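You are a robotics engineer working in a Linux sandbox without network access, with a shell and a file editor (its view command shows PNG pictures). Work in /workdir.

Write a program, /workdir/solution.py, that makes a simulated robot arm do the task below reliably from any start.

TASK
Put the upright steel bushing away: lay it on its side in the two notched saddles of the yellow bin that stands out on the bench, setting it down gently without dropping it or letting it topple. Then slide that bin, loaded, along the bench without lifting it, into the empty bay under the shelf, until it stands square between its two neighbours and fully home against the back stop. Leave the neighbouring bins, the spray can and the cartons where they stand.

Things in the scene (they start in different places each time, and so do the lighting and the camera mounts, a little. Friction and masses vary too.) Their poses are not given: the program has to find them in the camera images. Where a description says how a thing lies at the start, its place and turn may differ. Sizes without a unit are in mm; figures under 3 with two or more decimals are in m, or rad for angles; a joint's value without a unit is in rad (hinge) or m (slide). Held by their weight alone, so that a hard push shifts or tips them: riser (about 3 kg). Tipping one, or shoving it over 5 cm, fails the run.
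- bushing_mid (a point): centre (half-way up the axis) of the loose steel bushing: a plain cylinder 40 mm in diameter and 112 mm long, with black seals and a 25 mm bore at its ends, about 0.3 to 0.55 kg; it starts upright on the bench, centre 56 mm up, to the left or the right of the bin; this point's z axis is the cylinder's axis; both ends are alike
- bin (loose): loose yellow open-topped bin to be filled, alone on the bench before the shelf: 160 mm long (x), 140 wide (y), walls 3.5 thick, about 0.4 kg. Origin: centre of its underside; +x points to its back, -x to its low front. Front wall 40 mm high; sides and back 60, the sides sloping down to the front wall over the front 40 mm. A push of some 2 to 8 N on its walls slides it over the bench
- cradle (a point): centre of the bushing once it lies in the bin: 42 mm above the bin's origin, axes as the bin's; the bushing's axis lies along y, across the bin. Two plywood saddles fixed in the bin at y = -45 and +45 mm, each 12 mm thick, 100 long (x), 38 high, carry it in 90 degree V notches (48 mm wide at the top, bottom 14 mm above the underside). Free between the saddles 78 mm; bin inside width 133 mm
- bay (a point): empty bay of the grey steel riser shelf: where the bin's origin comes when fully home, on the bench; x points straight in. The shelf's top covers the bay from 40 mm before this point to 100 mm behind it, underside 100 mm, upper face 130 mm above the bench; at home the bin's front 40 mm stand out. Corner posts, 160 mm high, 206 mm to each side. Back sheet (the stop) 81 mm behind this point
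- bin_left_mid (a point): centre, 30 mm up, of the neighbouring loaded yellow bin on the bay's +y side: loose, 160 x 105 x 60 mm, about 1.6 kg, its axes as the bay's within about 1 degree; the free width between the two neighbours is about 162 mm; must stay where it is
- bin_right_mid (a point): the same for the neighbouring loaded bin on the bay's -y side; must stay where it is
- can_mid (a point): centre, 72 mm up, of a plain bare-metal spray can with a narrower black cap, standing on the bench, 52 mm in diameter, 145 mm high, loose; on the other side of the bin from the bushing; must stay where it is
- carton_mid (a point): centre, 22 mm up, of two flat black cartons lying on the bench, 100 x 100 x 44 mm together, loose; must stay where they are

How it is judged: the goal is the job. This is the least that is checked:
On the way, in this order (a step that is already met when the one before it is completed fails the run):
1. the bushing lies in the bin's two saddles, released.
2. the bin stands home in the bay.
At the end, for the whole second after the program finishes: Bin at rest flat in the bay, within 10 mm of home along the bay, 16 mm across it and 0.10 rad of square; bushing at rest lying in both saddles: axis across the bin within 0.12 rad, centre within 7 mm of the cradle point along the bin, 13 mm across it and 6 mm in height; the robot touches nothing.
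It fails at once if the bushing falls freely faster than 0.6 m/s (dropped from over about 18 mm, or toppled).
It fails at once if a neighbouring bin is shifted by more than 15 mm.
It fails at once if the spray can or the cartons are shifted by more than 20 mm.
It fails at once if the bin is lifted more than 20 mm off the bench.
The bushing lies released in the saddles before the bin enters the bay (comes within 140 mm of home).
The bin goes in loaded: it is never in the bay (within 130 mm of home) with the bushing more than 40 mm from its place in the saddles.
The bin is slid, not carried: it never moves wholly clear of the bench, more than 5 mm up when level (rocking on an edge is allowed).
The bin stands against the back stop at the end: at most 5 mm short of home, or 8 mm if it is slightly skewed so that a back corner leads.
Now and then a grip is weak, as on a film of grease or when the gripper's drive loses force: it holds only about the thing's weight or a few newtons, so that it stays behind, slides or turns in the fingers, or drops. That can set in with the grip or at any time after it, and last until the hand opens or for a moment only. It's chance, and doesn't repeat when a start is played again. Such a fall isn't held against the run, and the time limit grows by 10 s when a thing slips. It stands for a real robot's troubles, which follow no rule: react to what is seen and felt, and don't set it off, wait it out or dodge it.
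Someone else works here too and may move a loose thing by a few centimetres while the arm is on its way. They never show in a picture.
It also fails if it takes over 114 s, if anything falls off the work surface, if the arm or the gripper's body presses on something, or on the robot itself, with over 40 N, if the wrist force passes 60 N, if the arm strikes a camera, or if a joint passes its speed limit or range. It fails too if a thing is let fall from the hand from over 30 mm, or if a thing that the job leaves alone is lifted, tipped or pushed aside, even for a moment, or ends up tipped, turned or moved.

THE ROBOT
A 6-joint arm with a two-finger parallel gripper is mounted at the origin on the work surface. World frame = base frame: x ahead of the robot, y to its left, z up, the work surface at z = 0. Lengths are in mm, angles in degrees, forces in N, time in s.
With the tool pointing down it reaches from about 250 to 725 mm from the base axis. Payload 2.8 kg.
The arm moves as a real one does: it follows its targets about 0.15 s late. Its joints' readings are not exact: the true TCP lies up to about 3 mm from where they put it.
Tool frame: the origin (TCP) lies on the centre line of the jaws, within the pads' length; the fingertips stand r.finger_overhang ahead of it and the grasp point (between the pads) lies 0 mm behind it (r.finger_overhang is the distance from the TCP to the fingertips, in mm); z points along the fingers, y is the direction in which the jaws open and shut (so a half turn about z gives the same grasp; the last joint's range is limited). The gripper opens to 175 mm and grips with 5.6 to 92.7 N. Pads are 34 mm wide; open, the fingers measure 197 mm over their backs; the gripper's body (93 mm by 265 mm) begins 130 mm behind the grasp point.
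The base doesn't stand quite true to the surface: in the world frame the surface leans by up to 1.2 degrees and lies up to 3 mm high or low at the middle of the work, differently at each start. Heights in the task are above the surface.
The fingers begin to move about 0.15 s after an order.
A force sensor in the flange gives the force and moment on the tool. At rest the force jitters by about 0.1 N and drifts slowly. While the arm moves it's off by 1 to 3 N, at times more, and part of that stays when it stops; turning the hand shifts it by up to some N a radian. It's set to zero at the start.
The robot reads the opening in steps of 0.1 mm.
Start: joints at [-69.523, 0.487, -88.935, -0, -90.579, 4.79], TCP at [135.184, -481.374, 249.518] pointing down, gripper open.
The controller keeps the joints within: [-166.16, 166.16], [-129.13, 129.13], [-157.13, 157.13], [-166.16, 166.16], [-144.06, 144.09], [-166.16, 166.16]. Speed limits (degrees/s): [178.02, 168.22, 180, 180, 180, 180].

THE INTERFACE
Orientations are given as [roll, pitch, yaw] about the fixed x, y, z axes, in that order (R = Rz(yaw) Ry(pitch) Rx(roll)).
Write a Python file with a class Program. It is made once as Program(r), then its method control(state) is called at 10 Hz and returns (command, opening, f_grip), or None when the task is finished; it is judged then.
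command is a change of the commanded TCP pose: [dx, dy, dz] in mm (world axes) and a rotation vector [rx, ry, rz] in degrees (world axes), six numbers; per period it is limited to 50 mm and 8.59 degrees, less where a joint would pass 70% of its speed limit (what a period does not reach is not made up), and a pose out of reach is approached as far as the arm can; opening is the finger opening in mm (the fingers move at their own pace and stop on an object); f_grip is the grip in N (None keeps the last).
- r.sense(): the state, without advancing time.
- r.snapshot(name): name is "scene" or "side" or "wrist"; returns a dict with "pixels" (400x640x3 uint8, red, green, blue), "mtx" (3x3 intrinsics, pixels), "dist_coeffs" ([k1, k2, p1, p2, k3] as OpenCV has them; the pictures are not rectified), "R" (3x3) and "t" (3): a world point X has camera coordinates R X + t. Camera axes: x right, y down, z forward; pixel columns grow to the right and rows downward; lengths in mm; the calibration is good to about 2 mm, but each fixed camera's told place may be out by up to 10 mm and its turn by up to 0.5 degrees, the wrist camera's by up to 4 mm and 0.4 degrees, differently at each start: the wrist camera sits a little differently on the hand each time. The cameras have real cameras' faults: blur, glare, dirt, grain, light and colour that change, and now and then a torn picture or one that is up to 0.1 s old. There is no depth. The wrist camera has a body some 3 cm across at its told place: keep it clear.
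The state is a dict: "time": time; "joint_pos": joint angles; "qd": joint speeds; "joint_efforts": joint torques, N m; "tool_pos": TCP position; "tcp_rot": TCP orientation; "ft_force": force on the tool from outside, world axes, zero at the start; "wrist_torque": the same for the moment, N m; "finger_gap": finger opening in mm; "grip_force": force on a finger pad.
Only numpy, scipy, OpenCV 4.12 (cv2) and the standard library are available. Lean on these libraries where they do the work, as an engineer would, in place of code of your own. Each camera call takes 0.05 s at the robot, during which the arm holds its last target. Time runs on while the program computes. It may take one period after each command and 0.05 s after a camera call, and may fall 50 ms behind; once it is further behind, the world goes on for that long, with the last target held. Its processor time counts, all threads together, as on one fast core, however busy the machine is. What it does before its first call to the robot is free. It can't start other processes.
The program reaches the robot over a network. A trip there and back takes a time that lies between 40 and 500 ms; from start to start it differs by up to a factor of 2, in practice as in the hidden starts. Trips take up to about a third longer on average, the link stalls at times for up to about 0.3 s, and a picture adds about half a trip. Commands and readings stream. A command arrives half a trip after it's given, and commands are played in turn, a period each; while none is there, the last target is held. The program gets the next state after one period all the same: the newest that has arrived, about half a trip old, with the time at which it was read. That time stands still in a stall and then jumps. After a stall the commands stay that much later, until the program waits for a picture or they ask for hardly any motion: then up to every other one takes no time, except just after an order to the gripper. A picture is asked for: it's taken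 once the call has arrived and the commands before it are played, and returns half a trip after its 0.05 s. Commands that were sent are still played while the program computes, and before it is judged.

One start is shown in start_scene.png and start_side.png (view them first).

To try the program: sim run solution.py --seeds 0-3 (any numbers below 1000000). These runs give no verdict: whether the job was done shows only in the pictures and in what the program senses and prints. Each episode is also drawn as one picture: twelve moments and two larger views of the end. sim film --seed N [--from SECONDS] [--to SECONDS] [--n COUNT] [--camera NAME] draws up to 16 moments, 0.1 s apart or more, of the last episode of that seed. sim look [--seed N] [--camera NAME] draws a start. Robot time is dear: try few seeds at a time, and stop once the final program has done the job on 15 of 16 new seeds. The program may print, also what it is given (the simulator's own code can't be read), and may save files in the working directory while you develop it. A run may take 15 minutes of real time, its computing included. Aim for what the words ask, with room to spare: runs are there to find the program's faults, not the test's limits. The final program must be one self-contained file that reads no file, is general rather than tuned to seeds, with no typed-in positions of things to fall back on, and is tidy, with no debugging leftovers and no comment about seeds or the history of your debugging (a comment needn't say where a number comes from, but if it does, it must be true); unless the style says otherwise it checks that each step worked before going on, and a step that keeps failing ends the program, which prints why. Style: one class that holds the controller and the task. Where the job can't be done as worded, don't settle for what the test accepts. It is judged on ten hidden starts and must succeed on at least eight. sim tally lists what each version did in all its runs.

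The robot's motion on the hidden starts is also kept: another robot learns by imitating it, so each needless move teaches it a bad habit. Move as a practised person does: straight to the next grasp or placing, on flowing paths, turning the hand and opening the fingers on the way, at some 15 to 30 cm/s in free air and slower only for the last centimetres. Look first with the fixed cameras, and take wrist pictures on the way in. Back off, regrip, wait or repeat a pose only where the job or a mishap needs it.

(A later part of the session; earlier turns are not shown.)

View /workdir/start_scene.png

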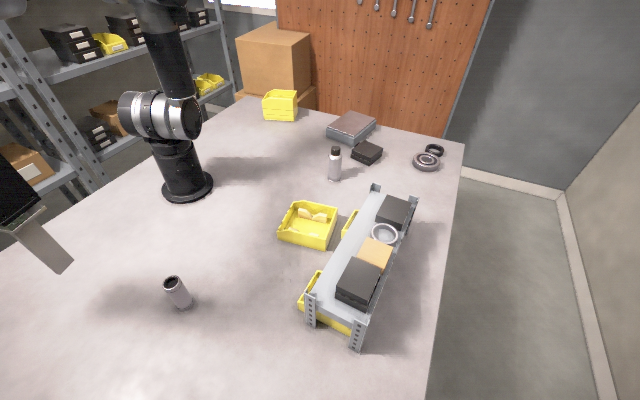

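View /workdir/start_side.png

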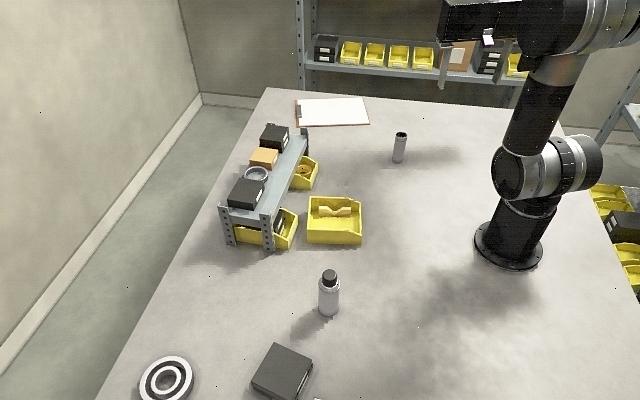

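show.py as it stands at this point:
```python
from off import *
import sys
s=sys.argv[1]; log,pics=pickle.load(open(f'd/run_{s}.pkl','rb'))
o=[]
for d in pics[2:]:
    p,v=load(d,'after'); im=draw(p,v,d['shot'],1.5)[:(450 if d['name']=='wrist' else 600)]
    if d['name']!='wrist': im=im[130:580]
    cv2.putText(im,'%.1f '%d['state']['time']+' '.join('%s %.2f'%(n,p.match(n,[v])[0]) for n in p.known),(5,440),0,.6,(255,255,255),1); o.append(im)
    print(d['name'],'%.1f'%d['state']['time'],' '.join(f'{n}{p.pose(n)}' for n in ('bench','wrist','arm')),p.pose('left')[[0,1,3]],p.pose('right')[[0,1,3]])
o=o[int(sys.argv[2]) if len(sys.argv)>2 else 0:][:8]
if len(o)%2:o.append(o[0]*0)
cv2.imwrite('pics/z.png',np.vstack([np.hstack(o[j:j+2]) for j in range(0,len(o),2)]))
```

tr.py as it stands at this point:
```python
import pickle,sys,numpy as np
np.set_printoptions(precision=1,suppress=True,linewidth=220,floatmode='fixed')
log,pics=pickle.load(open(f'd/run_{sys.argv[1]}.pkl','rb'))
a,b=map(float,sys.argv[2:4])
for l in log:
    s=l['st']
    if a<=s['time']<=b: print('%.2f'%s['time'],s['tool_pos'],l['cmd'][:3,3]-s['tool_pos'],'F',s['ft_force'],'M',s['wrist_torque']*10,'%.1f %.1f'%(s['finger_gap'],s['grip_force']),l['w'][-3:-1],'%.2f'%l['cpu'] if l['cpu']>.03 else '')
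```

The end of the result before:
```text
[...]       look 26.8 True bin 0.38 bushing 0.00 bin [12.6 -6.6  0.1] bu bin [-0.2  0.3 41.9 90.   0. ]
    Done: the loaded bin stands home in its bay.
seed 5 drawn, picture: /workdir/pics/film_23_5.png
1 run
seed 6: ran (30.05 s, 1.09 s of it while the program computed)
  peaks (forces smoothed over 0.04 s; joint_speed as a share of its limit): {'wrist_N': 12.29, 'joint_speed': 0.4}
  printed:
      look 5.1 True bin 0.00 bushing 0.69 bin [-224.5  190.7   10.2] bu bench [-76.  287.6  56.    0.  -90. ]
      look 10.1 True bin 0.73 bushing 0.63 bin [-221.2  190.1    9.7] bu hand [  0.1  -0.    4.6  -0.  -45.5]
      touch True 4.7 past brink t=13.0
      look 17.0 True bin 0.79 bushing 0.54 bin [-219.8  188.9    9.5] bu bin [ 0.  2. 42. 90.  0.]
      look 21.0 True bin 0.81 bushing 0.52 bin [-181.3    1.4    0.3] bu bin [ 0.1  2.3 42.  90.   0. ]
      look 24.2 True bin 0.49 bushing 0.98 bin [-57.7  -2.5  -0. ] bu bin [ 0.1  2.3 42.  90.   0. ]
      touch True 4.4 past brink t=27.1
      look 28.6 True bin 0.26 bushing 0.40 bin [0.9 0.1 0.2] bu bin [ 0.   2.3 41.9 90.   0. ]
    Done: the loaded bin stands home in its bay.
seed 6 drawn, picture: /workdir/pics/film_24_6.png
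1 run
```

```bash
cd /workdir; python3 show.py 0; mv pics/z.png pics/z0.png;  python3 show.py 2; python3 tr.py 0 25 28.3
```

View /workdir/pics/z0.png

View /workdir/pics/z.png

```text
wrist 5.5 bench[500.    0.   -0.8  -0.    0.1   0.7] wrist[-0.6 -0.1 -0.6 -0.  -0.   0. ] arm[ 0.3  0.  -0.3 -0.   0.  -0. ] [ -0.  133.6   0. ] [   0.2 -133.6   -0. ]
wrist 10.6 bench[500.    0.    0.8  -0.    0.2   0.8] wrist[-0.6 -0.9 -0.9 -0.  -0.   0. ] arm[ 0.5 -0.4  0.3 -0.  -0.  -0. ] [ -0.  133.6   0. ] [   0.2 -133.7   -0.1]
wrist 16.5 bench[500.    0.    0.4  -0.   -0.1   0.9] wrist[-0.9 -1.8 -1.5  0.   0.1  0.1] arm[ 0.4  0.1  0.2  0.  -0.   0. ] [ -0.2 134.    0. ] [   0.4 -134.    -0.1]
wrist 20.2 bench[500.    0.    0.4  -0.   -0.1   0.8] wrist[-0.9 -1.9 -1.7  0.1  0.1  0.1] arm[ 0.2 -0.3 -0.3  0.   0.  -0. ] [ -0.1 134.    0. ] [   0.3 -134.    -0.1]
wrist 23.7 bench[500.    0.    0.4  -0.   -0.1   0.8] wrist[-0.9 -1.9 -1.7  0.1  0.1  0.1] arm[ 0.2 -0.7 -0.2 -0.  -0.  -0. ] [ -0.1 134.    0. ] [   0.3 -134.    -0.1]
wrist 28.8 bench[500.    0.    0.4  -0.   -0.1   0.8] wrist[-1.  -1.9 -1.7  0.1  0.1  0.1] arm[ 0.4 -0.7 -0.5 -0.   0.  -0. ] [ -0.1 134.    0. ] [   0.3 -134.    -0.1]
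wrist 33.8 bench[500.    0.    0.4  -0.   -0.1   0.8] wrist[-1.  -2.  -1.8  0.1  0.1  0.1] arm[ 0.6 -1.1 -0.9 -0.   0.  -0. ] [ -0.1 134.    0.1] [   0.3 -134.    -0.1]
wrist 38.7 bench[500.    0.    0.4  -0.   -0.1   0.8] wrist[-1.  -2.  -1.8  0.1  0.1  0.1] arm[ 0.9 -1.6 -1.8 -0.   0.  -0. ] [ -0.  133.9   0.1] [   0.2 -133.9   -0.1]
wrist 43.6 bench[500.    0.    0.4  -0.   -0.1   0.8] wrist[-1.  -2.  -1.8  0.1  0.1  0.1] arm[ 0.9 -2.  -2.2 -0.   0.  -0. ] [ -0.  133.9   0.1] [   0.2 -133.9   -0.1]
wrist 3.9 bench[500.    0.   -1.8  -0.   -0.3   0.8] wrist[ 0.1 -0.3 -0.6  0.   0.   0. ] arm[ 0.   0.  -0.3  0.   0.   0. ] [ -0.3 133.6  -0. ] [   0.5 -133.6   -0. ]
wrist 5.1 bench[500.    0.   -2.4  -0.   -0.3   0.9] wrist[ 0.1 -0.5 -1.   0.   0.   0. ] arm[-0.   0.  -0.6  0.   0.   0. ] [ -0.3 133.6  -0. ] [   0.5 -133.6   -0. ]
wrist 10.2 bench[500.    0.   -1.8  -0.   -0.3   0.7] wrist[-0.8 -1.6 -2.  -0.   0.1  0.1] arm[-0.7 -0.7 -0.3 -0.   0.   0. ] [ -0.2 133.6  -0. ] [   0.1 -133.6   -0. ]
wrist 10.6 bench[500.    0.   -1.8  -0.   -0.3   0.7] wrist[-0.8 -1.6 -2.  -0.   0.1  0.1] arm[-0.7 -0.7 -0.3 -0.   0.   0. ] [ -0.2 133.6  -0. ] [   0.1 -133.6   -0. ]
scene 11.0 bench[500.    0.   -1.8  -0.   -0.3   0.7] wrist[-0.8 -1.6 -2.  -0.   0.1  0.1] arm[-0.7 -0.7 -0.3 -0.   0.   0. ] [ -0.2 133.6  -0. ] [   0.1 -133.6   -0. ]
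side 11.3 bench[500.    0.   -1.8  -0.   -0.3   0.7] wrist[-0.8 -1.6 -2.  -0.   0.1  0.1] arm[-0.7 -0.7 -0.3 -0.   0.   0. ] [ -0.2 133.6  -0. ] [   0.1 -133.6   -0. ]
wrist 11.5 bench[500.    0.   -1.8  -0.   -0.3   0.7] wrist[-0.8 -1.6 -2.  -0.   0.1  0.1] arm[-0.7 -0.7 -0.3 -0.   0.   0. ] [ -0.2 133.6  -0. ] [   0.1 -133.6   -0. ]
wrist 17.8 bench[500.    0.   -1.8  -0.   -0.2   0.7] wrist[-0.7 -1.9 -2.4 -0.   0.   0.2] arm[-0.8 -0.5 -0.5 -0.   0.   0. ] [ -0.2 133.5  -0. ] [   0.1 -133.6   -0. ]
wrist 21.0 bench[500.    0.   -1.9  -0.   -0.2   0.7] wrist[-0.7 -2.2 -2.4 -0.1  0.   0.2] arm[-1.3 -0.7 -0.8 -0.   0.   0. ] [ -0.3 133.5  -0. ] [   0.2 -133.5   -0. ]
wrist 24.1 bench[500.    0.   -1.9  -0.   -0.2   0.7] wrist[-0.7 -2.2 -2.4 -0.1  0.   0.2] arm[-1.5 -0.7 -0.9 -0.   0.   0. ] [ -0.4 133.5  -0. ] [   0.4 -133.5   -0. ]
wrist 28.7 bench[500.    0.   -1.9  -0.   -0.2   0.7] wrist[-0.7 -2.3 -2.4 -0.1  0.   0.1] arm[-1.2 -0.5 -0.9 -0.   0.   0. ] [ -0.4 133.5  -0.1] [   0.3 -133.5   -0. ]
25.02 [607.9  79.9  28.7] [22.2 -2.3 -0.3] F [-7.8 -2.2  0.8] M [-0.0 12.1  0.5] 95.0 1.3 ['touch:704', 'move:668'] 
25.11 [613.5  79.3  28.7] [17.1 -1.7 -0.3] F [-7.6 -1.9  0.6] M [ 0.0 11.5  0.3] 95.0 1.2 ['touch:704', 'move:668'] 
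25.20 [618.4  78.7  28.6] [12.5 -1.1 -0.2] F [-7.8 -2.1  1.2] M [ 0.1 12.0  0.5] 95.0 1.2 ['touch:704', 'move:668'] 
25.30 [622.4  78.3  28.5] [ 9.0 -0.8 -0.1] F [-8.0 -2.1  1.0] M [-0.1 12.2  0.5] 95.0 1.2 ['touch:704', 'move:668'] 
25.43 [626.2  77.9  28.6] [ 5.5 -0.4 -0.2] F [-7.7 -1.9  0.2] M [-0.1 12.6  0.4] 95.0 1.2 ['touch:704', 'move:668'] 
25.52 [628.0  77.8  28.6] [ 4.1 -0.3 -0.2] F [-7.7 -2.1 -0.2] M [-0.0 12.6  0.3] 95.0 1.1 ['touch:704', 'move:668'] 
25.63 [629.5  77.6  28.6] [ 3.0 -0.2 -0.2] F [-7.7 -2.2 -0.2] M [-0.1 12.8  0.3] 95.0 1.1 ['touch:704', 'move:668'] 
25.73 [630.1  77.6  28.6] [ 2.8 -0.2 -0.2] F [-8.0 -2.1 -0.1] M [ 0.0 13.2  0.3] 95.0 1.1 ['touch:704', 'move:668'] 
25.83 [630.6  77.5  28.6] [ 2.7 -0.2 -0.2] F [-7.7 -2.2 -0.6] M [-0.0 13.4  0.2] 95.0 1.1 ['touch:704', 'move:668'] 
25.92 [631.0  77.5  28.6] [ 2.8 -0.2 -0.2] F [-7.7 -2.0 -1.1] M [-0.1 13.5  0.3] 95.0 1.1 ['touch:704', 'move:668'] 
26.00 [631.4  77.5  28.6] [ 2.8 -0.2 -0.2] F [-7.6 -2.0 -0.9] M [-0.0 13.4  0.4] 95.0 1.0 ['touch:704', 'move:668'] 
26.13 [631.9  77.4  28.6] [ 2.6 -0.2 -0.2] F [-7.7 -2.1 -1.3] M [ 0.3 13.4  0.4] 95.0 1.0 ['touch:704', 'move:668'] 
26.23 [632.4  77.3  28.6] [ 2.6 -0.2 -0.2] F [-7.7 -2.3 -1.4] M [ 0.1 13.6  0.3] 95.0 1.0 ['touch:704', 'move:668'] 
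26.30 [632.6  77.3  28.6] [ 2.7 -0.2 -0.2] F [-7.6 -2.0 -1.8] M [ 0.0 13.8  0.4] 95.0 1.0 ['touch:704', 'move:668'] 
26.40 [633.0  77.3  28.6] [ 2.7 -0.2 -0.2] F [-7.7 -2.2 -1.6] M [ 0.0 13.8  0.3] 95.0 1.0 ['touch:704', 'move:668'] 
26.52 [633.5  77.2  28.6] [ 2.6 -0.2 -0.2] F [-7.8 -1.9 -1.6] M [ 0.1 13.7  0.4] 95.0 1.0 ['touch:704', 'move:668'] 
26.61 [633.9  77.2  28.6] [ 2.7 -0.2 -0.2] F [-7.6 -2.4 -1.6] M [ 0.0 13.8  0.3] 95.0 1.0 ['touch:704', 'move:668'] 
26.73 [634.4  77.1  28.6] [ 2.5 -0.2 -0.2] F [-7.7 -2.3 -2.0] M [-0.0 13.7  0.2] 95.0 1.0 ['touch:704', 'move:668'] 
26.78 [634.6  77.1  28.6] [ 2.7 -0.2 -0.2] F [-7.5 -2.6 -1.9] M [-0.2 13.8  0.4] 95.0 1.0 ['touch:704', 'move:668'] 
26.92 [635.1  77.1  28.6] [ 2.7 -0.2 -0.2] F [-8.5 -2.1 -1.7] M [ 0.5 15.7  0.6] 95.0 1.4 ['touch:704', 'move:668'] 
26.92 [635.1  77.1  28.6] [ 3.1 -0.2 -0.2] F [-8.5 -2.1 -1.7] M [ 0.5 15.7  0.6] 95.0 1.4 ['touch:704', 'move:668'] 
27.12 [635.3  76.9  28.5] [ 0.0  0.2 -0.1] F [-12.8  -1.9   2.2] M [ 1.1 23.1  1.6] 95.0 3.6 ['touch:996', 'touch:707'] 
27.23 [635.4  76.8  28.5] [-1.8  0.5 -0.1] F [-14.1  -2.0   3.2] M [ 0.9 25.3  1.9] 95.0 4.2 ['push_bin_home:961', 'move:668'] 
27.33 [635.8  76.8  28.5] [-7.4  1.0  1.2] F [-14.2  -1.8   3.4] M [ 1.3 25.7  2.2] 95.0 4.4 ['push_bin_home:961', 'move:668'] 
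27.43 [636.1  76.8  28.5] [-15.4   1.8   6.0] F [-14.1  -1.7   3.9] M [ 1.4 25.8  2.1] 95.0 4.4 ['push_bin_home:961', 'move:668'] 
27.53 [636.5  76.8  28.5] [-23.3   2.4  14.4] F [-14.3  -1.5   4.0] M [ 1.9 25.9  1.9] 95.0 4.4 ['push_bin_home:961', 'move:668'] 
27.62 [636.8  76.8  28.5] [-30.3   3.0  24.3] F [-14.0  -1.3   3.8] M [ 2.0 25.0  2.0] 95.0 4.3 ['push_bin_home:961', 'move:668'] 
27.71 [636.8  76.7  28.5] [-36.6   3.5  33.7] F [-12.9  -1.3   4.2] M [ 2.3 21.8  2.0] 95.0 3.7 ['push_bin_home:961', 'move:668'] 
27.83 [634.9  76.3  27.9] [-39.3   4.3  41.2] F [-5.0 -1.5 -1.6] M [-0.2  7.7  0.4] 95.0 0.0 ['push_bin_home:961', 'move:668'] 
27.92 [631.5  75.8  28.0] [-38.2   5.0  44.7] F [-4.2 -3.0 -2.0] M [-0.9  7.7 -0.1] 95.0 0.0 ['push_bin_home:961', 'move:668'] 
28.02 [625.6  76.8  31.2] [-32.8   4.0  42.1] F [-3.8 -2.2 -2.5] M [-0.6  7.8  0.1] 95.0 0.0 ['push_bin_home:961', 'move:668'] 
28.12 [618.4  78.2  38.3] [-25.6   2.7  35.1] F [-4.9 -1.6 -2.2] M [-0.5  8.5  0.2] 95.0 0.0 ['push_bin_home:963', 'look:1002'] 
28.23 [611.3  79.3  47.9] [-17.4   1.4  24.3] F [-5.4 -2.2 -1.8] M [-0.7  8.5  0.1] 95.0 0.0 ['touch:704', 'move:668'] 0.10
```

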